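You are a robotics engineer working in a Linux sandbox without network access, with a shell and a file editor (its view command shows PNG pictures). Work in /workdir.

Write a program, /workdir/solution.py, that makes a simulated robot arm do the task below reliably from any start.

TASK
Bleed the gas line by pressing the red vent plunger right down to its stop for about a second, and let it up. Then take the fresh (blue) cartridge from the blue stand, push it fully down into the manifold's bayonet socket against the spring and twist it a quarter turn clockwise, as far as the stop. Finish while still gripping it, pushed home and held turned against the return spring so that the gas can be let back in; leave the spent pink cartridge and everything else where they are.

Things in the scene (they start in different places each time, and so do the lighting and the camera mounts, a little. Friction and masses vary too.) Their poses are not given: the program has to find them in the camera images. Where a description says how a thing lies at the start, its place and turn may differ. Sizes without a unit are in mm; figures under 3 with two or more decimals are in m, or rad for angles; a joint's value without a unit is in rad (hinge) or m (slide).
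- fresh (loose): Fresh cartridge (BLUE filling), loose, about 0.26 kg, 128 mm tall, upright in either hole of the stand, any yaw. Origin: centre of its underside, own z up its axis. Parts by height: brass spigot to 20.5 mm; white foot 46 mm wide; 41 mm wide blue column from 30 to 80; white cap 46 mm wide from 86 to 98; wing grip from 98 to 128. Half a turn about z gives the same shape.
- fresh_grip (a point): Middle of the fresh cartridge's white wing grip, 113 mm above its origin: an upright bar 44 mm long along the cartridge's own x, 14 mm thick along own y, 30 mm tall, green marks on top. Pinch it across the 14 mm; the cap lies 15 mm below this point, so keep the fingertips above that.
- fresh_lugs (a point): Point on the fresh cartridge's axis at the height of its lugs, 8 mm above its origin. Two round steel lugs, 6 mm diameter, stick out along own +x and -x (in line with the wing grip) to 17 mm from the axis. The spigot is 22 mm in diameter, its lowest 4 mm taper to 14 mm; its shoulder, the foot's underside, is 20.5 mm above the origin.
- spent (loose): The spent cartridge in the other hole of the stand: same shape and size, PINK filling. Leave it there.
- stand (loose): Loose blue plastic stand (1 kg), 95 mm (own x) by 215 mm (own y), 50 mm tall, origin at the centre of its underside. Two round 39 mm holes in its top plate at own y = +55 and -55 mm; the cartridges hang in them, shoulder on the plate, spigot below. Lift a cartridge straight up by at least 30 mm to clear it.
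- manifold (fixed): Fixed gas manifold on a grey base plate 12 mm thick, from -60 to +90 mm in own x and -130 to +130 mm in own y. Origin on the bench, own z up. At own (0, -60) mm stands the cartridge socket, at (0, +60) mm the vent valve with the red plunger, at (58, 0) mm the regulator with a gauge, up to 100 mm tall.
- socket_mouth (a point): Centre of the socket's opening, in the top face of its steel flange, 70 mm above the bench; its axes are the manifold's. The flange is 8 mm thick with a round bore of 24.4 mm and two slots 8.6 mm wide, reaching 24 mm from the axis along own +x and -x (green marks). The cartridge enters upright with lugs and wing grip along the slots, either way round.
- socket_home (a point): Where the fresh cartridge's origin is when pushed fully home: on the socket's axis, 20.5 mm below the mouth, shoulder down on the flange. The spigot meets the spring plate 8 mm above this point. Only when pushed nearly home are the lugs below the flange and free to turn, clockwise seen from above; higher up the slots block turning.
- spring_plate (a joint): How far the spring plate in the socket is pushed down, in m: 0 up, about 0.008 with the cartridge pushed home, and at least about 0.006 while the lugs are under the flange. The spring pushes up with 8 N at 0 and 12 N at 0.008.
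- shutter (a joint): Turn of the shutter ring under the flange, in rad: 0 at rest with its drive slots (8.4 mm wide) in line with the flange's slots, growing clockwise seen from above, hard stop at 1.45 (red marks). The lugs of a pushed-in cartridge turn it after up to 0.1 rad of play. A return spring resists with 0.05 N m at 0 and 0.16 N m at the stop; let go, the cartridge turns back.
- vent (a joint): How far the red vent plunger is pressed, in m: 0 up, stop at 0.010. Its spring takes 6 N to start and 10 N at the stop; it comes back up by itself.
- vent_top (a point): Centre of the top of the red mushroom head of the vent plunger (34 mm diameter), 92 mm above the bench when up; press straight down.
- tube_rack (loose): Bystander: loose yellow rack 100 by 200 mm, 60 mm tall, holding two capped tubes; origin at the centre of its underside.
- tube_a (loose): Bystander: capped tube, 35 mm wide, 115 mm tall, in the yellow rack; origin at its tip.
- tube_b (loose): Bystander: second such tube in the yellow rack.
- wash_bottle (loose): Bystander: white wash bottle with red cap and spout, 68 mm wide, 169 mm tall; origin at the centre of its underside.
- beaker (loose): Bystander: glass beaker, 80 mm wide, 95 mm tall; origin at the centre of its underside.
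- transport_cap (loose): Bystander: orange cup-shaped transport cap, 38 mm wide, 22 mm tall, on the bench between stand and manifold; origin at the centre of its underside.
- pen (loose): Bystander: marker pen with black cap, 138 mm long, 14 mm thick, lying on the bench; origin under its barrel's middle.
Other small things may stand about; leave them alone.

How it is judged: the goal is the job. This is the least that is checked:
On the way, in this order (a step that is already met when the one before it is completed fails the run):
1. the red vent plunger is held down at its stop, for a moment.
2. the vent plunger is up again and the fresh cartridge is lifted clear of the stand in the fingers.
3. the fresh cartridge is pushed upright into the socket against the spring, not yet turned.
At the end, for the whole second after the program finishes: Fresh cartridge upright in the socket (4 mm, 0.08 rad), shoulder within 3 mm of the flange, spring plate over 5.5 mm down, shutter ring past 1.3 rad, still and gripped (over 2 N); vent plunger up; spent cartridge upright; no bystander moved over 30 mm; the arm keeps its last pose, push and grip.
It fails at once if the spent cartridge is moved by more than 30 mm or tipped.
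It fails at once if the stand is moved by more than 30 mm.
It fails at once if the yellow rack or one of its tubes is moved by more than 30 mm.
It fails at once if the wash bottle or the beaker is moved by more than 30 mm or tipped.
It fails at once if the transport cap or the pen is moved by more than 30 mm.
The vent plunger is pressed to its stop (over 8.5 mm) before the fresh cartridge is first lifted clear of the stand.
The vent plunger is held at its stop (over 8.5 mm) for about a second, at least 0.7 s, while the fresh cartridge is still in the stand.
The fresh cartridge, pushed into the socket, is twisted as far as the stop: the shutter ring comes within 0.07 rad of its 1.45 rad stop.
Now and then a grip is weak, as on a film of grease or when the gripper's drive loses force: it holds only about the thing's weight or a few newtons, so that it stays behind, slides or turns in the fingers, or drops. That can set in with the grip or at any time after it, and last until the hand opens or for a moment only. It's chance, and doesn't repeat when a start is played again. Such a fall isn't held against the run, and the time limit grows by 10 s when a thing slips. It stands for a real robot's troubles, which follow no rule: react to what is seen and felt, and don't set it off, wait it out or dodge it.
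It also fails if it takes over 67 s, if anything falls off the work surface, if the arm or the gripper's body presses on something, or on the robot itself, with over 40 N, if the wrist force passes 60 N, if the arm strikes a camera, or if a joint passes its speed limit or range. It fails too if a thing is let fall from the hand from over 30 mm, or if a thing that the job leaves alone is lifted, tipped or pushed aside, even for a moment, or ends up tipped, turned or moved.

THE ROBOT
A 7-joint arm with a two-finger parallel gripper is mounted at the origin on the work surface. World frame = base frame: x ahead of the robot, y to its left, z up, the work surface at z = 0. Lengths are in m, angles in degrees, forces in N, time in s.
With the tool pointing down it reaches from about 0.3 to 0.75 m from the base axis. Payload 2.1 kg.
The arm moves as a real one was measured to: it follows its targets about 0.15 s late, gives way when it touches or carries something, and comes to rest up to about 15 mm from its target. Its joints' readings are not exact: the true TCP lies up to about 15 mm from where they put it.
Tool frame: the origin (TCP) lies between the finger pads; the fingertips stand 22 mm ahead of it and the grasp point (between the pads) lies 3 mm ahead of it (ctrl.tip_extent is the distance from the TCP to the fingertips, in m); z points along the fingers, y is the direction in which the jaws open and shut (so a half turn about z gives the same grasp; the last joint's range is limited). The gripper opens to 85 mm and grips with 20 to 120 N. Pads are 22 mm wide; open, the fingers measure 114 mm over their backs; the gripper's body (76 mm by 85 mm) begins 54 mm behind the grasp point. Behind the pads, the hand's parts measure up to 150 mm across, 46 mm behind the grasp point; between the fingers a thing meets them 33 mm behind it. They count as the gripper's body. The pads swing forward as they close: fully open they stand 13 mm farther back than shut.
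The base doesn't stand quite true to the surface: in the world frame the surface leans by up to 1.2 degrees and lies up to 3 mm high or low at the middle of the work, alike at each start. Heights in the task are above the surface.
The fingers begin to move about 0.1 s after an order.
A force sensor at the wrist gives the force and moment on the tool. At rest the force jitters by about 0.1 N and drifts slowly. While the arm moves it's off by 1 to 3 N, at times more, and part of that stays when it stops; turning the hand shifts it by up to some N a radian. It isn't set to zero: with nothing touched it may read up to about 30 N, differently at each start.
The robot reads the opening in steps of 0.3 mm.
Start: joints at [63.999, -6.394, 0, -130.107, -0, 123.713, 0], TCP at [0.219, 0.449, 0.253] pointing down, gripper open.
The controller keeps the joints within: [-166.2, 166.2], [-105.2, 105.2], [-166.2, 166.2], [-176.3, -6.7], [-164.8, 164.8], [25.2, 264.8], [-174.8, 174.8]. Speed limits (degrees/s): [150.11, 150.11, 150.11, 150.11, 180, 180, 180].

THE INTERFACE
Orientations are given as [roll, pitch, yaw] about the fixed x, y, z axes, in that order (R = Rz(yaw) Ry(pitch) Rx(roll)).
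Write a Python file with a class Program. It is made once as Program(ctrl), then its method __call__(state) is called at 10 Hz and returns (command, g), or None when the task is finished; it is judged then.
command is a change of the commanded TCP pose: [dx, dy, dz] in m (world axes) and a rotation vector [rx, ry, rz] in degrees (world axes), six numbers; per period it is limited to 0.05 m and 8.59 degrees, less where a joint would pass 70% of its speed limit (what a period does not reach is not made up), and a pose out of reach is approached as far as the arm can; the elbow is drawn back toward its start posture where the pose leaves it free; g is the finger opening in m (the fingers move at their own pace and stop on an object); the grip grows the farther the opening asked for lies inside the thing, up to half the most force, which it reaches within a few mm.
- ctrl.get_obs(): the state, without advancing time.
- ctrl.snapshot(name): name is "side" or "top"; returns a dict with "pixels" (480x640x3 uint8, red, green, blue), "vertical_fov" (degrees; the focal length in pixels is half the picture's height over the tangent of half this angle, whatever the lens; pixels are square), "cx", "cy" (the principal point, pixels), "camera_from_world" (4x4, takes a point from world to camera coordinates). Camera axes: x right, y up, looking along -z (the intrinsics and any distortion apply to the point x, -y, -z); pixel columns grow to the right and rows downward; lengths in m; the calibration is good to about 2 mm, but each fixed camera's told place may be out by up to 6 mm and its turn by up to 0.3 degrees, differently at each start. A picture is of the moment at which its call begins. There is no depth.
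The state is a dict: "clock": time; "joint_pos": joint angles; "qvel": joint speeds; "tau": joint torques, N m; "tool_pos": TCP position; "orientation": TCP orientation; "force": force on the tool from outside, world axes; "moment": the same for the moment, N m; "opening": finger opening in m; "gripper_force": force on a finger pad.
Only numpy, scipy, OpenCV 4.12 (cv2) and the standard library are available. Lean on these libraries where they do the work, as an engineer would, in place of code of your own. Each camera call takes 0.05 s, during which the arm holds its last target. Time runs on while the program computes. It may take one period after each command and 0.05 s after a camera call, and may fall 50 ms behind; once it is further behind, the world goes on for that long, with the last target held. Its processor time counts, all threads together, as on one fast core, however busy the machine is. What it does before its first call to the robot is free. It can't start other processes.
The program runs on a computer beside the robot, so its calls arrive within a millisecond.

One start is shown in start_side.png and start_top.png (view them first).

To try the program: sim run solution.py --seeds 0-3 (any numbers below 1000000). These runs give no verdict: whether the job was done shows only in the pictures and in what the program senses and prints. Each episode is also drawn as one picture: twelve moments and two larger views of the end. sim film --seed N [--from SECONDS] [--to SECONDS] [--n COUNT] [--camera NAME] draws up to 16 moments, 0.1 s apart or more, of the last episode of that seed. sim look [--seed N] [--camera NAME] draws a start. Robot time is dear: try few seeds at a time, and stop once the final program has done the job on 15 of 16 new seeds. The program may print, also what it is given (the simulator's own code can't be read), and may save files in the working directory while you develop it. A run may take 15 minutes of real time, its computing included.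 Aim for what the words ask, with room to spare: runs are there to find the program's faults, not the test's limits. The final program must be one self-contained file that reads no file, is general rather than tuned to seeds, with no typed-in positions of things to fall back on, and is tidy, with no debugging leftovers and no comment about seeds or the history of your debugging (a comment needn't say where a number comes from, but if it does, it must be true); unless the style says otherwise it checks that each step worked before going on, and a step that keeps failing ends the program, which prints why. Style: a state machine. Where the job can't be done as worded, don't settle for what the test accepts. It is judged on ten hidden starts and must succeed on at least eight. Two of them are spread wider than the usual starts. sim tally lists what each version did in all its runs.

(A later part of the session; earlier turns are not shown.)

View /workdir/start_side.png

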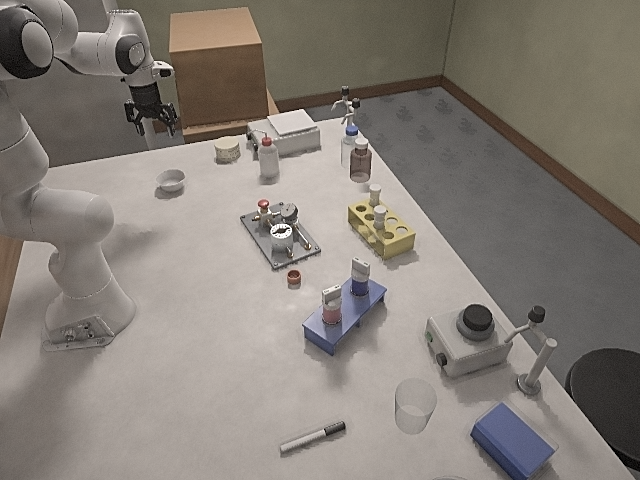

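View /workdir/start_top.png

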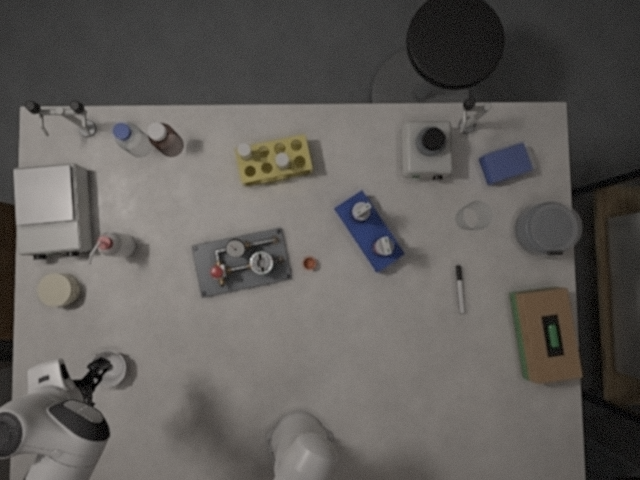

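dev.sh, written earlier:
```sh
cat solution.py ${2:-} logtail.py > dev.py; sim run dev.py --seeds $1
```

```bash
cd /workdir && cat -n solution.py | sed -n 1,480p
```

```bash
cd /workdir && cat -n solution.py | sed -n '481,$p'
```

```bash
cd /workdir && cat dev.sh logtail.py inj1.py inj2.py pl.py; sim tally
```

```text
     1	"""Bleed the gas line, then fit the fresh cartridge into the bayonet socket and hold it turned.
     2	
     3	Things are found by drawing simple solid models into the camera pictures and matching edges.
     4	The hand and the held cartridge are found in the side picture in the same way, so the errors
     5	of the camera's pose and of the joint readings drop out. The one thing that picture can't
     6	tell, distance along the line of sight, comes from touching something of known height.
     7	
     8	Places of things are kept as the side camera has them; poses of the arm as its joints do.
     9	"""
    10	from typing import NamedTuple
    11	
    12	import cv2
    13	import numpy as np
    14	from scipy.ndimage import map_coordinates
    15	from scipy.spatial.transform import Rotation
    16	
    17	cv2.setNumThreads(1)
    18	
    19	MM = 1e-3
    20	DT = 0.1
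    21	UP = np.array([0.0, 0.0, 1.0])
    22	
    23	# Geometry (m, degrees), in each thing's own frame.
    24	VENT_TOP = np.array([0, 60, 92]) * MM
    25	VENT_STROKE = 10 * MM
    26	SOCKET_MOUTH = np.array([0, -60, 70]) * MM
    27	HOME_DEPTH = 20.5 * MM
    28	SPRING_DEPTH = 12.5 * MM
    29	STOP_ANGLE = np.degrees(1.45)
    30	FRESH_IN_STAND = np.array([0, 55, 29.5]) * MM
    31	COLUMN_MIDDLE = 55 * MM
    32	CAP_TOP = 98 * MM
    33	WING_TOP = 128 * MM
    34	WING_THICKNESS = 14 * MM
    35	WRIST_TOP = 337 * MM        # the dark disc on top of the wrist, above the TCP
    36	
    37	# Motion (m, degrees, s).
    38	TRAVEL_HEIGHT = 0.28
    39	TRAVEL_SPEED = 0.45
    40	CARRY_SPEED = 0.33
    41	FEEL_SPEED = 0.018
    42	COAST = 3.5 * MM            # how far the arm runs on when stopped from that speed
    43	TURN_SPEED = 65.0
    44	HOVER = 24 * MM
    45	CAP_CLEARANCE = 4 * MM
    46	JAWS_APART = 42 * MM
    47	VENT_HOLD = 0.7             # the arm's lag keeps the plunger down some tenths longer
    48	
    49	# Force (N, N m).
    50	TOUCH_FORCE = 3.5
    51	VENT_FORCE = 14.0
    52	SEARCH_FORCE = 7.0
    53	HOME_FORCE = 20.0
    54	STOP_MOMENT = 0.22          # the climb in the moment that marks the stop
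    55	JAM_MOMENT = 1.1
    56	FIRM_GRIP = 25.0
    57	
    58	SEEN = 0.35                 # least edge agreement (1 is perfect) at which a thing counts as seen
    59	MAX_TRIES = 4
    60	
    61	
    62	def turn(yaw):
    63	    return Rotation.from_euler("z", yaw, degrees=True)
    64	
    65	
    66	def lean(about_x, about_y):
    67	    return Rotation.from_rotvec([about_x, about_y, 0], degrees=True)
    68	
    69	
    70	def lean_of(axis):
    71	    return np.degrees([np.arctan2(-axis[1], axis[2]), np.arctan2(axis[0], axis[2])])
    72	
    73	
    74	def attitude(pose):
    75	    """Rotation of a pose [x, y, z, lean about x, lean about y, yaw]; none means pointing down."""
    76	    return lean(pose[3], pose[4]) * turn(pose[5])
    77	
    78	
    79	def bearing(vector):
    80	    return np.degrees(np.arctan2(vector[1], vector[0]))
    81	
    82	
    83	def nearest(angle, to, period):
    84	    return angle + period * np.round((to - angle) / period)
    85	
    86	
    87	# ------------------------------------------------------------------ models
    88	# Written in mm, with colours relative to the bench's.
    89	
    90	BLACK, BRASS, RED = (0.15, 0.15, 0.15), (0.6, 0.48, 0.33), (0.72, 0.38, 0.38)
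    91	BLUE, PINK = (0.27, 0.27, 0.5), (0.9, 0.6, 0.62)
    92	
    93	
    94	class Model(NamedTuple):
    95	    solids: list            # convex: (outline below, outline on top, colour of sides, colour of top)
    96	    ground: float = 1.0     # the grey it is drawn on
    97	
    98	
    99	def grey(level):
   100	    return level, level, level
   101	
   102	
   103	def prism(below, z0, z1, side, top=None, above=None):
   104	    above = below if above is None else above
   105	    return (np.c_[below, np.full(len(below), z0)] * MM,
   106	            np.c_[above, np.full(len(above), z1)] * MM, side, top or side)
   107	
   108	
   109	def circle(x, y, r):
   110	    a = np.linspace(0, 2 * np.pi, 24, endpoint=False)
   111	    return np.c_[x + r * np.cos(a), y + r * np.sin(a)]
   112	
   113	
   114	def rect(x, y, half_x, half_y):
   115	    return np.array([x, y]) + np.array([[-1, -1], [1, -1], [1, 1], [-1, 1]]) * [half_x, half_y]
   116	
   117	
   118	def placed(solids, pos, rot):
   119	    m = rot.as_matrix().T
   120	    return [(a @ m + pos, b @ m + pos, side, top) for a, b, side, top in solids]
   121	
   122	
   123	def cartridge_solids(filling, white, cap_top):
   124	    return [prism(circle(0, 0, 23), 21, 30, grey(white)),
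   125	            prism(circle(0, 0, 22), 30, 33.5, BLACK),
   126	            prism(circle(0, 0, 19), 33.5, 81.5, filling),
   127	            prism(circle(0, 0, 21), 81.5, 86, grey(white)),
   128	            prism(circle(0, 0, 23), 86, 98, grey(white), grey(cap_top))]
   129	
   130	
   131	def stand_solids():
   132	    solids = [prism(rect(0, 0, 47.5, 107.5), 44, 50, (0.22, 0.27, 0.5), (0.35, 0.43, 0.8))]
   133	    solids += placed(cartridge_solids(BLUE, 0.9, 1.0), FRESH_IN_STAND, turn(0))
   134	    return solids + placed(cartridge_solids(PINK, 0.9, 1.0), FRESH_IN_STAND * [1, -1, 1], turn(0))
   135	
   136	
   137	def manifold_solids():
   138	    """The steel flange may look bright or dark, so it is drawn no different from its housing."""
   139	    solids = [prism(rect(15, 0, 75, 130), 1, 12, grey(0.23), grey(0.58)),
   140	              prism(circle(0, -60, 31.5), 12, 70, grey(0.6)),
   141	              prism(rect(0, -60, 24, 4.3), 70, 70.1, grey(0.3)),
   142	              prism(circle(0, -60, 12.2), 70.1, 70.2, grey(0.42)),
   143	              prism(rect(0, 60, 16, 16), 12, 54, grey(0.52), grey(0.7)),
   144	              prism(circle(0, 60, 17), 82, 89, RED),
   145	              prism(circle(0, 60, 17), 89, 92, RED, above=circle(0, 60, 14))]
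   146	    solids += [prism(circle(x, y, 5.5), 12, 17, grey(0.2)) for x in (-50, 80) for y in (-120, 120)]
   147	    solids += [prism(circle(x, y, 10), 12, 17, BRASS) for x, y in ((0, -111), (58, -106))]
   148	    gauge = [prism(circle(0, 0, 24), -19, 0, grey(0.2), grey(1.0))]
   149	    solids += placed(gauge, np.array([50, -1, 85]) * MM, lean(2, -27))
   150	    # Drawn this much low, the fit agrees with where inserted cartridges are seen to sit.
   151	    return placed(solids, -2 * MM * UP, turn(0))
   152	
   153	
   154	def hand_solids():
   155	    """The shut gripper about its TCP, pointing down."""
   156	    def link(half_x, y0, z0, half_y0, y1, z1, half_y1):
   157	        return prism(rect(0, y0, half_x, half_y0), z0, z1, BLACK, above=rect(0, y1, half_x, half_y1))
   158	
   159	    solids = [link(11, 0, -22, 9, 0, 16, 15), link(15, 0, 58, 18, 0, 86, 40),
   160	              prism(circle(0, 0, 37), 86, 161, BLACK), prism(circle(0, 0, 43), 161, 176, grey(0.95))]
   161	    for s in (-1, 1):
   162	        solids += [link(8, s * 11, 19, 4, s * 20, 28, 9), link(13, s * 9, 25, 5, s * 13, 75, 5),
   163	                   link(12, s * 26, 25, 5, s * 53, 65, 7), link(8, s * 48, 64, 3, s * 32, 88, 3)]
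   164	    return solids
   165	
   166	
   167	MANIFOLD = Model(manifold_solids())
   168	STAND = Model(stand_solids())
   169	FRESH = Model(cartridge_solids(BLUE, 0.72, 0.6), 0.6)
   170	HAND = Model(hand_solids())
   171	WRIST_DISC = Model([prism(circle(0, 0, 32), 0, 1, grey(0.35))])
   172	# The top of the wing, with one colour channel for its marks and another for its sides.
   173	WING_FACES = Model([prism(rect(0, 0, 22, 7), -7, 0, (0, 0, 1), (0, 0, 0)),
   174	                    prism(rect(-13, 0, 5, 2), 0, 0.2, (0, 1, 0)), prism(rect(13, 0, 5, 2), 0, 0.2, (0, 1, 0))])
   175	
   176	
   177	# ------------------------------------------------------------------ vision
   178	
   179	OPPONENT_COLOURS = np.array([[1 / 3, 1 / 3, 1 / 3], [1, -1, 0], [-0.5, -0.5, 1]], np.float32)
   180	
   181	
   182	def edges(image):
   183	    """Brightness and colour gradients, with the strong ones levelled off."""
   184	    smooth = cv2.GaussianBlur(cv2.transform(image, OPPONENT_COLOURS), (0, 0), 1.0)
   185	    gx = cv2.Sobel(smooth, cv2.CV_32F, 1, 0, scale=1 / 8)
   186	    gy = cv2.Sobel(smooth, cv2.CV_32F, 0, 1, scale=1 / 8)
   187	    size = np.sqrt(cv2.transform(gx * gx + gy * gy, np.ones((3, 3), np.float32)) + 0.08 ** 2)
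   188	    return gx / size, gy / size
   189	
   190	
   191	def vertex(a, b, c):
   192	    """Where the parabola through three evenly spaced values peaks, from the middle one."""
   193	    return float(np.clip(0.5 * (a - c) / min(a - 2 * b + c, -1e-9), -1, 1))
   194	
   195	
   196	class View:
   197	    """A camera picture in which models are found by drawing them and matching edges."""
   198	
   199	    def __init__(self, shots, shrink=1):
   200	        shot = shots[0]
   201	        image = np.mean([s["pixels"] for s in shots], 0, dtype=np.float32)
   202	        h, w = image.shape[:2]
   203	        bench = np.median(image[h // 3:-h // 6:4, w // 4:-w // 3:4], (0, 1))
   204	        self.image = cv2.resize(image / bench, (w // shrink, h // shrink), interpolation=cv2.INTER_AREA)
   205	        self.gx, self.gy = edges(self.image)
   206	        self.focal = h / 2 / np.tan(np.radians(shot["vertical_fov"]) / 2) / shrink
   207	        self.centre = (np.array([shot["cx"], shot["cy"]]) + 0.5) / shrink - 0.5
   208	        pose = np.asarray(shot["camera_from_world"])
   209	        self.rot = np.diag([1, -1, -1]) @ pose[:3, :3]
   210	        self.eye = -pose[:3, :3].T @ pose[:3, 3]
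   211	
   212	    def project(self, points):
   213	        p = (points - self.eye) @ self.rot.T
   214	        return self.centre + self.focal * p[..., :2] / p[..., 2:]
   215	
   216	    def sight_point(self, pixel, near, normal=None):
   217	        """The point seen at a pixel in the plane through near; without a normal, the closest."""
   218	        ray = np.r_[(pixel - self.centre) / self.focal, 1] @ self.rot
   219	        normal = ray if normal is None else normal
   220	        return self.eye + ray * ((near - self.eye) @ normal) / (ray @ normal)
   221	
   222	    def draw(self, model, pos, rot, fine=4):
   223	        """A drawing of the model, and the pixel of the drawing's corner."""
   224	        solids = sorted(placed(model.solids, pos, rot), key=lambda solid: solid[0][:, 2].mean())
   225	        outlines = [self.project(np.vstack(solid[:2])) for solid in solids]
   226	        every = np.vstack(outlines)
   227	        corner = np.floor(every.min(0)).astype(int) - 4
   228	        w, h = np.ceil(every.max(0)).astype(int) + 5 - corner
   229	        canvas = np.full((h * fine, w * fine, 3), round(200 * model.ground), np.uint8)
   230	        for outline, (_, _, side, top) in zip(outlines, solids):
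   231	            points = np.round(((outline - corner + 0.5) * fine - 0.5) * 16).astype(np.int32)
   232	            for face, colour in ((points, side), (points[len(points) // 2:], top)):
   233	                cv2.fillConvexPoly(canvas, cv2.convexHull(face), [200 * c for c in colour], shift=4)
   234	        small = cv2.resize(canvas, (int(w), int(h)), interpolation=cv2.INTER_AREA)
   235	        return small.astype(np.float32) / 200, corner
   236	
   237	    def match(self, model, pos, rot, reach, normal=None):
   238	        """Score and position of the model's best match within reach pixels of pos."""
   239	        drawing, corner = self.draw(model, pos, rot)
   240	        tx, ty = edges(drawing)
   241	        size = (drawing.shape[1] + 2 * reach, drawing.shape[0] + 2 * reach)
   242	        crop = np.float32([[1, 0, reach - corner[0]], [0, 1, reach - corner[1]]])
   243	        score = sum(cv2.matchTemplate(cv2.warpAffine(g, crop, size, flags=cv2.INTER_NEAREST), t, cv2.TM_CCORR)
   244	                    for g, t in ((self.gx, tx), (self.gy, ty))) / float((tx * tx + ty * ty).sum())
   245	        inner = score[1:-1, 1:-1]
   246	        v, u = np.add(np.unravel_index(inner.argmax(), inner.shape), 1)
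   247	        shift = np.array([u + vertex(*score[v, u - 1:u + 2]), v + vertex(*score[v - 1:v + 2, u])]) - reach
   248	        return float(score[v, u]), self.sight_point(self.project(pos) + shift, pos, normal)
   249	
   250	    def find(self, model, pos, rot, reach, normal=None):
   251	        """As match, then drawn once more where it was found."""
   252	        return self.match(model, self.match(model, pos, rot, reach, normal)[1], rot, 2, normal)
   253	
   254	    def find_turned(self, model, pos, rot_at, angles, reach, normal=None):
   255	        """Score, position and angle of a model turned by rot_at(angle)."""
   256	        found = [self.match(model, pos, rot_at(a), reach, normal) for a in angles]
   257	        scores = [score for score, _ in found]
   258	        i = int(np.argmax(scores))
   259	        index = i + (vertex(*scores[i - 1:i + 2]) if 0 < i < len(angles) - 1 else 0)
   260	        angle = float(np.interp(index, range(len(angles)), angles))
   261	        return *self.match(model, found[i][1], rot_at(angle), 2, normal), angle
   262	
   263	
   264	class Sighting(NamedTuple):
   265	    score: float
   266	    pos: np.ndarray
   267	    yaw: float
   268	    to_top: np.ndarray      # where the top camera has the thing, less where the side camera does
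   269	
   270	    def point(self, own):
   271	        return self.pos + turn(self.yaw).apply(own)
   272	
   273	
   274	def locate(model, coarse, top, side):
   275	    """Find a thing that stands anywhere on the bench, turned any way."""
   276	    middle = coarse.sight_point(coarse.centre, np.zeros(3), UP)
   277	    _, rough, rough_yaw = coarse.find_turned(model, middle, turn, np.arange(0, 180, 7.5), 90, UP)
   278	    sightings = []
   279	    for start in (rough_yaw, rough_yaw + 180):
   280	        _, from_top, yaw = top.find_turned(model, rough, turn, start + np.arange(-9, 10, 3), 18, UP)
   281	        top_score, from_top, yaw = top.find_turned(model, from_top, turn, yaw + np.arange(-1, 1.1), 2, UP)
   282	        side_score, pos = side.find(model, from_top, turn(yaw), 14)
   283	        sightings.append(Sighting((top_score + side_score) / 2, pos, yaw, from_top - pos))
   284	    return max(sightings, key=lambda sighting: sighting.score)
   285	
   286	
   287	def locate_wing(side, origin):
   288	    """Middle of the top, and yaw, of the wing of a cartridge standing near origin.
   289	
   290	    The wing is white on white, so this goes by its green marks: the picture is fitted with a
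   291	    free shade for each face, and the pose wins in which the marks stand out most from the misfit.
   292	    """
   293	    top = origin + WING_TOP * UP
   294	    not_green = cv2.GaussianBlur(side.image @ np.float32([1.75, -2.5, 1.75]), (0, 0), 0.5)
   295	    shifts = np.mgrid[-3:3.1:1 / 3, -3:3.1:1 / 3].reshape(2, -1)
   296	    fits = []
   297	    for yaw in range(0, 180, 4):
   298	        drawing, corner = side.draw(WING_FACES, top, turn(yaw))
   299	        drawing = cv2.GaussianBlur(drawing, (0, 0), 0.5)
   300	        v, u = np.nonzero(drawing[..., 0] < 0.1)
   301	        outside, marks, sides = drawing[v, u].T
   302	        faces = np.c_[marks - outside, sides - outside, outside, np.ones(len(v))]
   303	        seen = map_coordinates(not_green, [v[:, None] + corner[1] + shifts[1],
   304	                                           u[:, None] + corner[0] + shifts[0]], order=1)
   305	        solve = np.linalg.pinv(faces)
   306	        shades = solve @ seen
   307	        misfit = np.mean((seen - faces @ shades) ** 2, 0) + 0.02 ** 2
   308	        score = -shades[0] / np.sqrt(misfit * (solve[0] ** 2).sum() + 1e-12)
   309	        fits.append((score.max(), shifts[:, score.argmax()], yaw))
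   310	    _, shift, yaw = max(fits, key=lambda fit: fit[0])
   311	    return side.sight_point(side.project(top) + shift, top, UP), yaw
   312	
   313	
   314	# ------------------------------------------------------------------ the arm
   315	
   316	class Arm:
   317	    """Turns a goal pose into commands, and trims away what friction and load leave undone.
   318	
   319	    Friction shifts the arm by some mm whenever a joint reverses, so every fine approach is
   320	    one steady descent, trimmed on the way and stopped by the measured height.
   321	    """
   322	
   323	    TRIM_LIMIT = np.array([0.03, 0.03, 0.03, 5.0, 5.0, 5.0])
   324	    ALL_BUT_HEIGHT = np.array([1, 1, 0, 1, 1, 1])
   325	    FOLLOW = 0.42           # share of the way to its target that the arm covers in a period
   326	
   327	    def __init__(self, state):
   328	        self.goal = np.zeros(6)
   329	        self.read(state)
   330	        self.goal = self.pose.copy()
   331	        self.sent = self.pose.copy()
   332	        self.expected = self.pose.copy()
   333	        self.trim = np.zeros(6)
   334	        self.jaws = state["opening"]
   335	        self.tare()
   336	
   337	    def read(self, state):
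   338	        rot = Rotation.from_euler("xyz", state["orientation"], degrees=True) * lean(180, 0)
   339	        tilt = lean_of(rot.apply(UP))
   340	        yaw = (lean(*tilt).inv() * rot).as_rotvec(degrees=True)[2]
   341	        self.pose = np.r_[state["tool_pos"], tilt, nearest(yaw, self.goal[5], 360)]
   342	        self.wrench = np.r_[state["force"], state["moment"]]
   343	        self.opening = state["opening"]
   344	        self.grip = state["gripper_force"]
   345	        self.clock = state["clock"]
   346	
   347	    def tare(self):
   348	        self.unloaded = self.wrench
   349	
   350	    @property
   351	    def load(self):
   352	        """Force and moment on the tool since the last tare."""
   353	        return self.wrench - self.unloaded
   354	
   355	    def step(self, track=0.0):
   356	        """The command for one period, with PI correction of the coordinates marked in track."""
   357	        error = track * (self.expected - self.pose)
   358	        self.trim = np.clip(self.trim + 0.22 * error, -self.TRIM_LIMIT, self.TRIM_LIMIT)
   359	        self.expected += self.FOLLOW * (self.goal - self.expected)
   360	        target = self.goal + self.trim + 0.4 * error
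   361	        rotation = (attitude(target) * attitude(self.sent).inv()).as_rotvec(degrees=True)
   362	        command = np.r_[target[:3] - self.sent[:3], rotation]
   363	        self.sent = target
   364	        return command, self.jaws
   365	
   366	    def wait(self, seconds):
   367	        for _ in range(round(seconds / DT)):
   368	            yield self.step()
   369	
   370	    def move(self, goal, speed=TRAVEL_SPEED, unless=lambda: False):
   371	        start = self.goal.copy()
   372	        change = np.asarray(goal) - start
   373	        distance = np.linalg.norm(change[:3])
   374	        seconds = max(1.5 * distance / speed, 2.5 * np.sqrt(distance), 1.5 * np.abs(change[3:]).max() / TURN_SPEED)
   375	        steps = max(int(np.ceil(seconds / DT)), 1)
   376	        for a in np.arange(1, steps + 1) / steps:
   377	            if unless():
   378	                return
   379	            self.goal = start + change * a * a * (3 - 2 * a)
   380	            yield self.step()
   381	
   382	    def rise(self, height, speed=TRAVEL_SPEED, unless=lambda: False):
   383	        yield from self.move(self.above(self.goal, height), speed, unless)
   384	
   385	    def travel(self, goal, height, speed=TRAVEL_SPEED, unless=lambda: False):
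   386	        """Up to height, across, and down to the goal."""
   387	        yield from self.rise(height, speed, unless)
   388	        yield from self.move(self.above(goal, height), speed, unless)
   389	        yield from self.move(goal, speed, unless)
   390	
   391	    @staticmethod
   392	    def above(pose, height):
   393	        """The pose at another height, drawn in toward the base if the elbow would be stretched there."""
   394	        reach = 0.088 + np.sqrt(0.69 ** 2 - (height - 0.075) ** 2)
   395	        inward = min(1.0, reach / np.linalg.norm(pose[:2])) if height > 0.25 else 1.0
   396	        return np.r_[pose[:2] * inward, height, pose[3:]]
   397	
   398	    def shift(self, goal):
   399	        """Move to the goal in all but height."""
   400	        yield from self.move(np.r_[goal[:2], self.goal[2], goal[3:]])
   401	
   402	    def feel_down(self, floor):
   403	        """Go down slowly until something is touched; whether it was, above floor."""
   404	        self.tare()
   405	        while self.load[2] < TOUCH_FORCE:
   406	            if self.pose[2] < floor or self.goal[2] < floor - 0.03:
   407	                return False
   408	            if np.linalg.norm(self.load[:3]) < TOUCH_FORCE / 3:
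   409	                self.unloaded = self.unloaded + 0.2 * self.load
   410	            self.goal[2] -= FEEL_SPEED * DT
   411	            yield self.step(self.ALL_BUT_HEIGHT)
   412	        return True
   413	
   414	    def ease_up(self, distance, unless=lambda: False):
   415	        """After a descent, go slowly and dead straight up.
   416	
   417	        Left alone, the reversing joints would lag by 9 mm, swing the TCP 5 mm outward and lean
   418	        the hand 1.8 degrees (measured on this arm), so that much is put in beforehand.
   419	        """
   420	        x, y = self.pose[:2] / np.linalg.norm(self.pose[:2])
   421	        reversal = np.array([-5 * MM * x, -5 * MM * y, 9 * MM, -1.8 * y, 1.8 * x, 0])
   422	        start = self.pose[2]
   423	        self.trim += reversal
   424	        while self.pose[2] < start + distance and self.goal[2] < start + distance + 0.03 and not unless():
   425	            self.goal[2] += FEEL_SPEED * DT
   426	            yield self.step(self.ALL_BUT_HEIGHT)
   427	        self.trim -= reversal
   428	        self.goal[2] = self.expected[2] = self.goal[2] + reversal[2]
   429	
   430	    def push(self, force, slack, track=False):
   431	        """One period's work toward a downward force, giving way to side forces over slack.
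   432	
   433	        With track, the arm also keeps to its goal in the directions in which nothing stops it.
   434	        """
   435	        self.goal[2] -= np.clip((force - self.load[2]) * 0.25 * MM, -FEEL_SPEED * DT, FEEL_SPEED * DT)
   436	        sideways = self.load[:2] - np.clip(self.load[:2], -slack, slack)
   437	        self.goal[:2] += np.clip(sideways * 0.2 * MM, -MM, MM)
   438	        return self.step(track * np.r_[sideways == 0, 0, 0.5, 0.5, 0])
   439	
   440	    def close(self):
   441	        """Shut the jaws and wait until they have stopped."""
   442	        self.jaws = 0.0
   443	        yield from self.wait(0.5)
   444	        for _ in range(8):
   445	            before = self.opening
   446	            yield self.step()
   447	            if abs(self.opening - before) < 0.5 * MM:
   448	                break
   449	
   450	
   451	# ------------------------------------------------------------------ the task
   452	
   453	class Failure(Exception):
   454	    """The job can't be finished."""
   455	
   456	
   457	def has_slipped(error):
   458	    """Whether a held cartridge is seen farther from its place than the arm's errors explain."""
   459	    return np.linalg.norm(error) > 8 * MM or error[2] < -3.5 * MM
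   460	
   461	
   462	class Program:
   463	    """A state machine. Each state yields the arm's commands and returns the next state.
   464	
   465	    survey > press_vent > touch_wing > grasp > lift > carry > align > insert > twist > hold
   466	    A grip that fails at the stand leads to put_back > find_wing > grasp; one that fails in the
   467	    socket to untwist > regrip > insert; a blocked insertion back to align.
   468	    """
   469	
   470	    def __init__(self, ctrl):
   471	        self.ctrl = ctrl
   472	        self.arm = None
   473	        self.state = self.survey
   474	        self.running = self.state()
   475	        self.setbacks = {}
   476	        self.offset = np.zeros(3)   # where the side camera has the TCP, less where the joints do
   477	        self.slant = np.zeros(2)    # the same for the hand's lean
   478	        self.hang = np.zeros(3)     # the held cartridge's origin in the hand's frame
   479	        self.swing = 0.0            # and its turn about the line between the pads
   480	        self.slipped = False
```

```text
   481	
   482	    def __call__(self, state):
   483	        self.arm = self.arm or Arm(state)
   484	        self.arm.read(state)
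   485	        while self.state:
   486	            try:
   487	                return next(self.running)
   488	            except StopIteration as end:
   489	                self.state = end.value
   490	                if self.state:
   491	                    self.say(self.state.__name__)
   492	                    self.running = self.state()
   493	            except Failure as why:
   494	                self.say(f"giving up: {why}")
   495	                self.state = None
   496	        return None
   497	
   498	    def say(self, text):
   499	        print(f"{self.arm.clock:5.1f} s  {text}")
   500	
   501	    def retry(self, why, state):
   502	        self.setbacks[why] = self.setbacks.get(why, 0) + 1
   503	        if self.setbacks[why] >= MAX_TRIES:
   504	            raise Failure(why)
   505	        self.say(why)
   506	        return state
   507	
   508	    # -------------------------------------------------------------- the hand
   509	
   510	    def look(self, camera="side"):
   511	        self.arm.read(self.ctrl.get_obs())
   512	        return View([self.ctrl.snapshot(camera)])
   513	
   514	    def hand_goal(self, tcp, yaw, tilt=(0, 0)):
   515	        """The arm's pose that puts the TCP where the side camera has the point tcp."""
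   516	        return np.r_[tcp - self.offset, tilt - self.slant, yaw]
   517	
   518	    def hand_rotation(self, pose):
   519	        return lean(*self.slant) * attitude(pose)
   520	
   521	    def fit_hand(self, side, normal=None):
   522	        """Correct the offset by a picture of the shut hand; whether it was seen."""
   523	        pose = self.arm.pose
   524	        score, pos = side.find(HAND, pose[:3] + self.offset, self.hand_rotation(pose), 12, normal)
   525	        self.dbg = f"hand {score:.2f}"  # DEBUG
   526	        if score > SEEN:
   527	            self.offset = pos - pose[:3]
   528	        return score > SEEN
   529	
   530	    def fit_wrist(self, top, to_top):
   531	        """Correct the slant by where the top camera sees the top of the wrist."""
   532	        pose = self.arm.pose
   533	        tcp, hand = pose[:3] + self.offset + to_top, self.hand_rotation(pose)
   534	        score, disc = top.find(WRIST_DISC, tcp + hand.apply(WRIST_TOP * UP), hand, 16, UP)
   535	        self.dbg2 = f"wrist {score:.2f}"  # DEBUG
   536	        if score > 1.5 * SEEN:
   537	            self.slant = np.clip(lean_of(disc - tcp) - pose[3:5], -4, 4)
   538	
   539	    def touch(self, point, thing):
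   540	        """Put the shut fingertips down on a point of a thing, learning offset and slant there."""
   541	        arm = self.arm
   542	        tcp = point + self.ctrl.tip_extent * UP
   543	        sight = tcp - self.eye
   544	        facing = bearing(sight)
   545	        arm.jaws = 0.0
   546	        above = self.hand_goal(tcp + 1.5 * HOVER * UP, facing)
   547	        if np.linalg.norm(above[:2] - arm.goal[:2]) > 0.04:
   548	            yield from arm.travel(above, TRAVEL_HEIGHT)
   549	        else:
   550	            yield from arm.move(above)
   551	        yield from arm.wait(0.3)
   552	        if not self.fit_hand(self.look()):
   553	            return False
   554	        yield from arm.move(self.hand_goal(tcp + HOVER * UP, facing))
   555	        for _ in range(3):
   556	            yield from arm.wait(0.2)
   557	            if not (yield from arm.feel_down(tcp[2] - self.offset[2] - HOVER)):
   558	                return False
   559	            self.touched_at = arm.pose[2]
   560	            self.offset += sight * (tcp[2] - self.touched_at - self.offset[2]) / sight[2]
   561	            top, side = self.look("top"), self.look()
   562	            for _ in range(3):
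   563	                self.fit_wrist(top, thing.to_top)
   564	                if not self.fit_hand(side, UP):
   565	                    return False
   566	            miss = np.linalg.norm(arm.pose[:2] + self.offset[:2] - tcp[:2])
   567	            self.say(f"touch miss {np.round((arm.pose[:2] + self.offset[:2] - tcp[:2]) / MM, 1)} {self.dbg} {np.round(self.offset / MM, 1)} {self.dbg2} {self.slant.round(1)}")  # DEBUG
   568	            if miss < 7 * MM:
   569	                return True
   570	            yield from arm.ease_up(1 * MM)
   571	            yield from arm.rise(self.touched_at + 0.8 * HOVER)
   572	            yield from arm.shift(self.hand_goal(tcp, facing))
   573	        return False
   574	
   575	    # -------------------------------------------------------------- the held cartridge
   576	
   577	    def grip_pose(self, origin, yaw):
   578	        """The arm's pose for pinching the wing of a cartridge that stands at origin."""
   579	        return self.hand_goal(origin + (CAP_TOP + CAP_CLEARANCE + self.ctrl.tip_extent) * UP, yaw)
   580	
   581	    def take_hold(self, origin):
   582	        """Shut the jaws on a cartridge that stands at origin; they centre it between them."""
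   583	        yield from self.arm.close()
   584	        pose = self.arm.pose
   585	        self.hang = self.hand_rotation(pose).inv().apply(origin - pose[:3] - self.offset) * [1, 0, 1]
   586	        self.swing, self.slipped = 0.0, False
   587	        self.say(f"hang {np.round(self.hang / MM, 1)} grip {self.arm.grip:.0f} err {np.round((pose - self.arm.goal) * [1e3,1e3,1e3,1,1,1], 1)}")  # DEBUG
   588	
   589	    def grip_is_weak(self):
   590	        return self.arm.grip < FIRM_GRIP or abs(self.arm.opening - WING_THICKNESS) > 3 * MM
   591	
   592	    def hand_is_empty(self):
   593	        return self.arm.opening < WING_THICKNESS / 2
   594	
   595	    def held(self):
   596	        """Position and rotation of the held cartridge, going by the joints."""
   597	        hand = self.hand_rotation(self.arm.pose)
   598	        return self.arm.pose[:3] + self.offset + hand.apply(self.hang), hand * lean(0, self.swing)
   599	
   600	    def cartridge_goal(self, origin, yaw):
   601	        """The arm's pose that holds the cartridge upright at origin."""
   602	        hand = turn(yaw) * lean(0, -self.swing)
   603	        return self.hand_goal(origin - hand.apply(self.hang), yaw, lean_of(hand.apply(UP)))
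   604	
   605	    def sight_cartridge(self, side):
   606	        """How far across the line of sight the held cartridge is seen from where the joints put it."""
   607	        pos, rot = self.held()
   608	        score, seen = side.find(FRESH, pos, rot, 16)
   609	        if score < SEEN:
   610	            self.say("the held cartridge isn't to be seen: going by feel")
   611	        self.say(f"cartridge {score:.2f} {np.round((seen - pos) / MM, 1)} grip {self.arm.grip:.0f} {self.arm.opening / MM:.1f}")  # DEBUG
   612	        return seen - pos if score >= SEEN else np.zeros(3)
   613	
   614	    def fit_slip(self, side):
   615	        """Work out from a picture how far the cartridge has slid and swung between the pads."""
   616	        hand, tcp = self.hand_rotation(self.arm.pose), self.arm.pose[:3] + self.offset
   617	        for _ in range(3):
   618	            pos, rot = self.held()
   619	            column = side.find(FRESH, pos, rot, 16)[1] + rot.apply(COLUMN_MIDDLE * UP)
   620	            column = hand.inv().apply(side.sight_point(side.project(column), tcp, hand.apply([0, 1, 0])) - tcp)
   621	            self.swing = np.clip(lean_of(-self.ctrl.tip_extent / 2 * UP - column)[1], -20, 20)
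   622	            self.hang = column - lean(0, self.swing).apply(COLUMN_MIDDLE * UP)
   623	        self.slipped = True
   624	        self.say(f"the cartridge has slipped: hang {np.round(self.hang / MM, 1)} swing {self.swing:.1f}")
   625	
   626	    def depth(self):
   627	        return self.mouth[2] - self.held()[0][2]
   628	
   629	    def is_home(self):
   630	        """Whether the cartridge is felt to be down on the flange, and not seen to be elsewhere."""
   631	        home = self.mouth - HOME_DEPTH * UP
   632	        score, seen = self.look().find(FRESH, home, turn(0), 12)
   633	        self.say(f"home? {score:.2f} {np.round((seen - home) / MM, 1)} depth {self.depth() / MM:.1f} load {np.round(self.arm.load, 2).tolist()}")  # DEBUG
   634	        seen_elsewhere = score > SEEN and np.linalg.norm(seen - home) > 6 * MM
   635	        return not seen_elsewhere and self.depth() > SPRING_DEPTH and self.arm.load[2] > 0.7 * HOME_FORCE
   636	
   637	    def turn_cartridge(self, angle):
   638	        """Add to the goal a turn about the cartridge's own axis."""
   639	        yaw = self.arm.goal[5]
   640	        self.arm.goal += self.cartridge_goal(self.mouth, yaw + angle) - self.cartridge_goal(self.mouth, yaw)
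   641	
   642	    # -------------------------------------------------------------- states
   643	
   644	    def survey(self):
   645	        top_shots = [self.ctrl.snapshot("top") for _ in range(2)]
   646	        side = View([self.ctrl.snapshot("side") for _ in range(2)])
   647	        yield self.arm.step()
   648	        views = View(top_shots, shrink=2), View(top_shots), side
   649	        self.manifold, self.stand = locate(MANIFOLD, *views), locate(STAND, *views)
   650	        if self.manifold.score < SEEN:
   651	            return self.retry("the manifold isn't to be seen", self.survey)
   652	        if self.stand.score < SEEN:
   653	            return self.retry("the stand isn't to be seen", self.survey)
   654	        self.eye = side.eye
   655	        self.mouth = self.manifold.point(SOCKET_MOUTH)
   656	        self.wing, self.wing_yaw = locate_wing(side, self.stand.point(FRESH_IN_STAND))
   657	        # The last joint's angle is the base's bearing less the hand's yaw: leave it room to twist.
   658	        self.slot_yaw = nearest(self.manifold.yaw, bearing(self.mouth) + STOP_ANGLE / 2, 180)
   659	        self.say(f"manifold {self.manifold.score:.2f} {np.round(self.mouth, 3)} {self.slot_yaw:.1f} stand {self.stand.score:.2f} {np.round(self.wing, 3)} {self.wing_yaw}")  # DEBUG
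   660	        return self.press_vent
   661	
   662	    def press_vent(self):
   663	        arm = self.arm
   664	        if not (yield from self.touch(self.manifold.point(VENT_TOP), self.manifold)):
   665	            yield from arm.rise(arm.pose[2] + 2 * HOVER)
   666	            return self.retry("the fingertips didn't find the vent plunger", self.press_vent)
   667	        top = self.touched_at
   668	        while arm.load[2] < VENT_FORCE and arm.goal[2] > top - 0.045:
   669	            arm.goal[2] -= FEEL_SPEED * DT
   670	            yield arm.step()
   671	        yield from arm.wait(VENT_HOLD)
   672	        stroke, force = top - arm.pose[2], arm.load[2]
   673	        self.say(f"vent pressed {stroke / MM:.1f} mm with {force:.0f} N")
   674	        yield from arm.rise(top + HOVER, 0.08)
   675	        if force < VENT_FORCE - 1 or abs(stroke - VENT_STROKE) > 3 * MM:
   676	            return self.retry("the vent plunger didn't go down to its stop", self.press_vent)
   677	        self.errors_at_manifold = self.offset.copy(), self.slant.copy()
   678	        return self.touch_wing
   679	
   680	    def touch_wing(self):
   681	        arm = self.arm
   682	        if not (yield from self.touch(self.wing, self.stand)):
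   683	            yield from arm.rise(arm.pose[2] + 2 * HOVER)
   684	            return self.retry("the fingertips didn't find the cartridge's wing", self.touch_wing)
   685	        yield from arm.ease_up(3 * MM)
   686	        return self.grasp
   687	
   688	    def grasp(self):
   689	        arm = self.arm
   690	        origin = self.wing - WING_TOP * UP
   691	        self.grasp_pose = self.grip_pose(origin, nearest(self.wing_yaw, bearing(origin) + 55, 180))
   692	        arm.jaws = JAWS_APART
   693	        yield from arm.move(self.grasp_pose + np.r_[40 * MM * UP, 0, 0, 0])
   694	        yield from arm.wait(0.3)
   695	        if (yield from arm.feel_down(self.grasp_pose[2] + COAST)):
   696	            return self.retry("a finger met something on its way down the wing", self.find_wing)
   697	        yield from self.take_hold(origin)
   698	        if self.grip_is_weak():
   699	            return self.retry("the jaws didn't get a firm hold of the wing", self.find_wing)
   700	        return self.lift
   701	
   702	    def lift(self):
   703	        """The lugs hang under the stand's plate and have only 2.5 mm to spare in its hole."""
   704	        arm = self.arm
   705	        yield from arm.ease_up(18 * MM, unless=self.grip_is_weak)
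   706	        yield from arm.rise(self.grasp_pose[2] + 50 * MM, 0.08, unless=self.grip_is_weak)
   707	        yield from arm.wait(0.2)
   708	        if self.grip_is_weak() or has_slipped(self.sight_cartridge(self.look())):
   709	            return self.retry("the cartridge slipped as it was lifted", self.put_back)
   710	        return self.carry
   711	
   712	    def put_back(self):
   713	        if not self.hand_is_empty():
   714	            yield from self.arm.feel_down(self.grasp_pose[2] + 2 * MM)
   715	        return self.find_wing
   716	
   717	    def find_wing(self):
   718	        arm = self.arm
   719	        arm.jaws = JAWS_APART
   720	        yield from arm.wait(0.4)
   721	        yield from arm.rise(self.grasp_pose[2] + 0.09)
   722	        yield from arm.wait(0.3)
   723	        side = self.look()
   724	        origin = self.stand.point(FRESH_IN_STAND)
   725	        if side.match(FRESH, origin, turn(0), 4)[0] < SEEN:
   726	            raise Failure("the cartridge has fallen over, and can't be stood up again")
   727	        self.wing, self.wing_yaw = locate_wing(side, origin)
   728	        return self.grasp
   729	
   730	    def carry(self):
   731	        arm = self.arm
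   732	        height = self.grasp_pose[2] + WING_TOP + 30 * MM
   733	        yield from arm.rise(height, CARRY_SPEED, unless=self.hand_is_empty)
   734	        if self.hand_is_empty():
   735	            return self.retry("the cartridge has fallen from the hand", self.find_wing)
   736	        self.offset, self.slant = (error.copy() for error in self.errors_at_manifold)
   737	        above = self.cartridge_goal(self.mouth + 40 * MM * UP, self.slot_yaw)
   738	        yield from arm.travel(above, height, CARRY_SPEED, unless=self.hand_is_empty)
   739	        yield from arm.wait(0.3)
   740	        return self.align
   741	
   742	    def align(self):
   743	        arm = self.arm
   744	        for height in (18 * MM, COAST):
   745	            side = self.look()
   746	            if self.hand_is_empty():
   747	                return self.retry("the cartridge has fallen from the hand", self.find_in_socket)
   748	            error = self.sight_cartridge(side)
   749	            if has_slipped(error):
   750	                self.fit_slip(side)
   751	            else:
   752	                # Height, learnt by touch, is the surer measure: take more of the error as level.
   753	                sight = self.mouth - self.eye
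   754	                self.offset += error - 0.5 * sight * error[2] / sight[2]
   755	            yield from arm.shift(self.cartridge_goal(self.mouth, self.slot_yaw))
   756	            if (yield from arm.feel_down(arm.pose[2] + self.depth() + height)):
   757	                break
   758	        self.say(f"entry at {np.round((self.held()[0] - self.mouth) / MM, 1)}")  # DEBUG
   759	        return self.insert
   760	
   761	    def insert(self):
   762	        arm = self.arm
   763	        for _ in range(50):
   764	            if arm.load[2] > 0.5 * HOME_FORCE and self.depth() < SPRING_DEPTH - 4 * MM:
   765	                return self.retry("the cartridge is caught on the flange", self.search)
   766	            if arm.load[2] > 0.9 * HOME_FORCE or self.hand_is_empty():
   767	                break
   768	            yield arm.push(HOME_FORCE, 1.5, track=True)
   769	        if self.hand_is_empty():
   770	            return self.retry("the cartridge has fallen from the hand", self.find_in_socket)
   771	        if not self.is_home():
   772	            return self.retry("the cartridge didn't go home", self.back_off)
   773	        if self.slipped or self.grip_is_weak():
   774	            return self.retry("the grip isn't fit for the twist", self.regrip)
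   775	        return self.twist
   776	
   777	    def search(self):
   778	        """Slide to and fro along the line of sight until the spigot drops in; let the lugs steer the yaw."""
   779	        arm = self.arm
   780	        caught_at = self.depth()
   781	        along = turn(bearing(self.mouth - self.eye)).apply([1, 0, 0])
   782	        for slide in np.diff(10 * MM * np.sin(np.linspace(0, 2 * np.pi, 41))):
   783	            if self.depth() > max(caught_at + 4 * MM, SPRING_DEPTH - 4 * MM):
   784	                self.mouth = np.r_[self.held()[0][:2], self.mouth[2]]
   785	                self.slot_yaw = arm.goal[5]
   786	                return self.insert
   787	            if abs(arm.load[5]) > 0.06:
   788	                self.turn_cartridge(0.6 * np.sign(arm.load[5]))
   789	            elif self.depth() < caught_at + 2.5 * MM:
   790	                arm.goal[:3] += slide * along
   791	            yield arm.push(SEARCH_FORCE, 2.5, track=True)
   792	        return self.back_off
   793	
   794	    def back_off(self):
   795	        """Stopped by the flange, the cartridge's height is known, so the picture gives its place."""
   796	        arm = self.arm
   797	        side = self.look()
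   798	        pos, rot = self.held()
   799	        score, seen = side.find(FRESH, np.r_[pos[:2], self.mouth[2] - np.clip(self.depth(), 0, 5 * MM)], rot, 12, UP)
   800	        self.say(f"blocked {score:.2f} {np.round((seen - pos) / MM, 1)} at {np.round((seen - self.mouth) / MM, 1)}")  # DEBUG
   801	        if score > SEEN and self.depth() < SPRING_DEPTH:
   802	            self.offset += seen - pos
   803	        yield from arm.rise(arm.pose[2] + max(self.depth(), 0) + 30 * MM, 0.08)
   804	        yield from arm.shift(self.cartridge_goal(self.mouth, self.slot_yaw))
   805	        yield from arm.wait(0.3)
   806	        return self.align
   807	
   808	    def twist(self):
   809	        """Quickly most of the way, then slowly until the moment climbs at the stop."""
   810	        arm = self.arm
   811	        moments = []
   812	        while True:
   813	            asked, turned = self.slot_yaw - arm.goal[5], self.slot_yaw - arm.pose[5]
   814	            moments.append(arm.load[5])
   815	            if self.grip_is_weak():
   816	                return self.retry("the grip went weak during the twist", self.untwist)
   817	            if turned > STOP_ANGLE - 5 and moments[-1] > min(moments[-5:]) + STOP_MOMENT:
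   818	                return self.hold
   819	            if moments[-1] > JAM_MOMENT or asked > STOP_ANGLE + 25:
   820	                return self.retry("the cartridge didn't turn to the stop", self.untwist)
   821	            self.turn_cartridge(-2.0 if asked < 10 else -4.5 if asked < STOP_ANGLE - 4 else -0.9)
   822	            yield arm.push(HOME_FORCE, 4.0)
   823	
   824	    def hold(self):
   825	        arm = self.arm
   826	        for _ in range(5):
   827	            yield arm.push(HOME_FORCE, 8.0)
   828	        yield from arm.wait(0.3)
   829	        turned = self.slot_yaw - arm.pose[5]
   830	        if not self.is_home() or self.grip_is_weak() or turned < STOP_ANGLE - 2:
   831	            return self.retry("the cartridge isn't held home against the stop", self.untwist)
   832	        self.say(f"done: turned {turned:.0f} degrees, held with {arm.load[2]:.0f} N and {arm.load[5]:.2f} N m")
   833	        return None
   834	
   835	    def untwist(self):
   836	        arm = self.arm
   837	        while arm.goal[5] < self.slot_yaw - 0.1:
   838	            self.turn_cartridge(min(self.slot_yaw - arm.goal[5], 5.0))
   839	            yield arm.push(0.7 * HOME_FORCE, 4.0)
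   840	        yield from arm.wait(0.3)
   841	        return self.regrip
   842	
   843	    def find_in_socket(self):
   844	        arm = self.arm
   845	        yield from arm.wait(0.6)
   846	        origin = self.mouth - SPRING_DEPTH * UP
   847	        score, seen = self.look().find(FRESH, origin, turn(0), 8)
   848	        self.say(f"in socket {score:.2f} {np.round((seen - origin) / MM, 1)}")  # DEBUG
   849	        if score < SEEN or np.linalg.norm(seen - origin) > 7 * MM:
   850	            raise Failure("the cartridge has fallen over, and can't be stood up again")
   851	        return self.regrip
   852	
   853	    def regrip(self):
   854	        """Let the cartridge stand on the socket's spring and pinch it afresh."""
   855	        arm = self.arm
   856	        origin = self.mouth - SPRING_DEPTH * UP
   857	        goal = self.grip_pose(origin, self.slot_yaw)
   858	        if arm.load[2] > TOUCH_FORCE:
   859	            yield from arm.ease_up(HOME_DEPTH - SPRING_DEPTH, unless=lambda: arm.load[2] < TOUCH_FORCE)
   860	        arm.jaws = 2 * WING_THICKNESS
   861	        yield from arm.wait(0.4)
   862	        yield from arm.move(arm.above(goal, max(arm.pose[2], goal[2] + 15 * MM)))
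   863	        yield from arm.wait(0.3)
   864	        yield from arm.feel_down(goal[2] + COAST)
   865	        yield from self.take_hold(origin)
   866	        if self.grip_is_weak():
   867	            return self.retry("the jaws didn't get a firm hold in the socket", self.regrip)
   868	        return self.insert
```

```text
cat solution.py ${2:-} logtail.py > dev.py; sim run dev.py --seeds $1

import pickle as _p
class _Ctrl:
    def __init__(s,c,owner): s.c=c; s.o=owner; s.tip_extent=c.tip_extent; s.shots=[]
    def get_obs(s): return s.c.get_obs()
    def snapshot(s,n):
        st=s.c.get_obs(); d=s.c.snapshot(n)
        s.shots.append(dict(d,cam=n,st=st,state=s.o.state.__name__,offset=s.o.offset.copy(),slant=s.o.slant.copy(),hang=s.o.hang.copy())); return d
_Base=Program
class Program(_Base):
    def __init__(s,c):
        super().__init__(_Ctrl(c,s)); s.log=[]
    def __call__(s,st):
        r=super().__call__(st); a=s.arm
        s.log.append(dict(st,pose=a.pose.copy(),goal=a.goal.copy(),trim=a.trim.copy(),jaws=a.jaws,state=s.state.__name__ if s.state else ''))
        if r is None:
            n='data/run_%d.pkl'%int(abs(s.log[0]['force'][0])*1e6)
            _p.dump((s.log,s.ctrl.shots,{k:v for k,v in vars(s).items() if isinstance(v,(np.ndarray,float,int))}|dict(manifold=tuple(s.manifold),stand=tuple(s.stand))),open(n,'wb')); print(n)
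        return r

_P0=Program
class Program(_P0):
    def survey(self):
        r=yield from super().survey()
        if self.mouth[1]>0: self.mouth=self.mouth+[0,0.008,0]; self.say('INJECT y+8')
        else: self.slot_yaw+=8; self.say('INJECT yaw+8')
        return r

_P0=Program
class Program(_P0):
    fakes=None
    def survey(self):
        r=yield from super().survey()
        if self.mouth[1]>0: self.mouth=self.mouth+[0,0.010,0]; self.say('INJECT y+10, weak in twist'); self.fakes={'twist'}
        else: self.say('INJECT yaw -11'); self.fakes=set(); self.slot_yaw-=11
        return r
    def grip_is_firm(self):
        n=self.state.__name__
        if n=='twist' and n in self.fakes and self.slot_yaw-self.arm.pose[5]>60: self.fakes=set(); return False
        if n=='lift' and n in self.fakes and self.arm.pose[2]>self.grasp_pose[2]+.02: return False
        if n=='grasp' and self.setbacks: self.fakes=set()
        return super().grip_is_firm()
import sys,pickle,numpy as np
np.set_printoptions(precision=1,suppress=True,linewidth=220)
log,shots,V=pickle.load(open(sys.argv[1],'rb')); a,b=map(float,sys.argv[2:4]); k=np.array([1e3]*3+[1]*3); f0=None
for l in log:
    if a<=l['clock']<=b:
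        if f0 is None: f0=l['force'];m0=l['moment']
        print('%.1f %-8s'%(l['clock'],l['state'][:8]),l['pose']*k,'e',(l['pose']-l['goal'])*k,'F',l['force']-f0,'M',np.round((l['moment']-m0)*100).astype(int),'%.1f %.0f'%(l['opening']*1e3,l['gripper_force']))
version 1, probe.py: 2 runs, on seeds 0-1; peak wrist force 0 N, highest fall 0 mm, largest shift of a thing to be left alone 0 mm
version 2, probe2.py: 1 runs, on seeds 0; peak wrist force 22 N, highest fall 0 mm, largest shift of a thing to be left alone 0 mm
version 3, dev.py: 2 runs, on seeds 0-1; peak wrist force 20 N, highest fall 0 mm, largest shift of a thing to be left alone 2 mm
version 4, dev.py: 4 runs, on seeds 1-4; peak wrist force 21 N, highest fall 0 mm, largest shift of a thing to be left alone 2 mm
version 5, dev.py: 2 runs, on seeds 4-5; peak wrist force 22 N, highest fall 0 mm, largest shift of a thing to be left alone 2 mm
version 6, dev.py: 2 runs, on seeds 6-7; peak wrist force 20 N, highest fall 0 mm, largest shift of a thing to be left alone 4 mm
version 7, dev.py: 2 runs, on seeds 6-7; peak wrist force 22 N, highest fall 0 mm, largest shift of a thing to be left alone 4 mm
version 8, dev.py: 6 runs, on seeds 8-13; peak wrist force 21 N, highest fall 0 mm, largest shift of a thing to be left alone 1 mm
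The program as it stands hasn't run.
```

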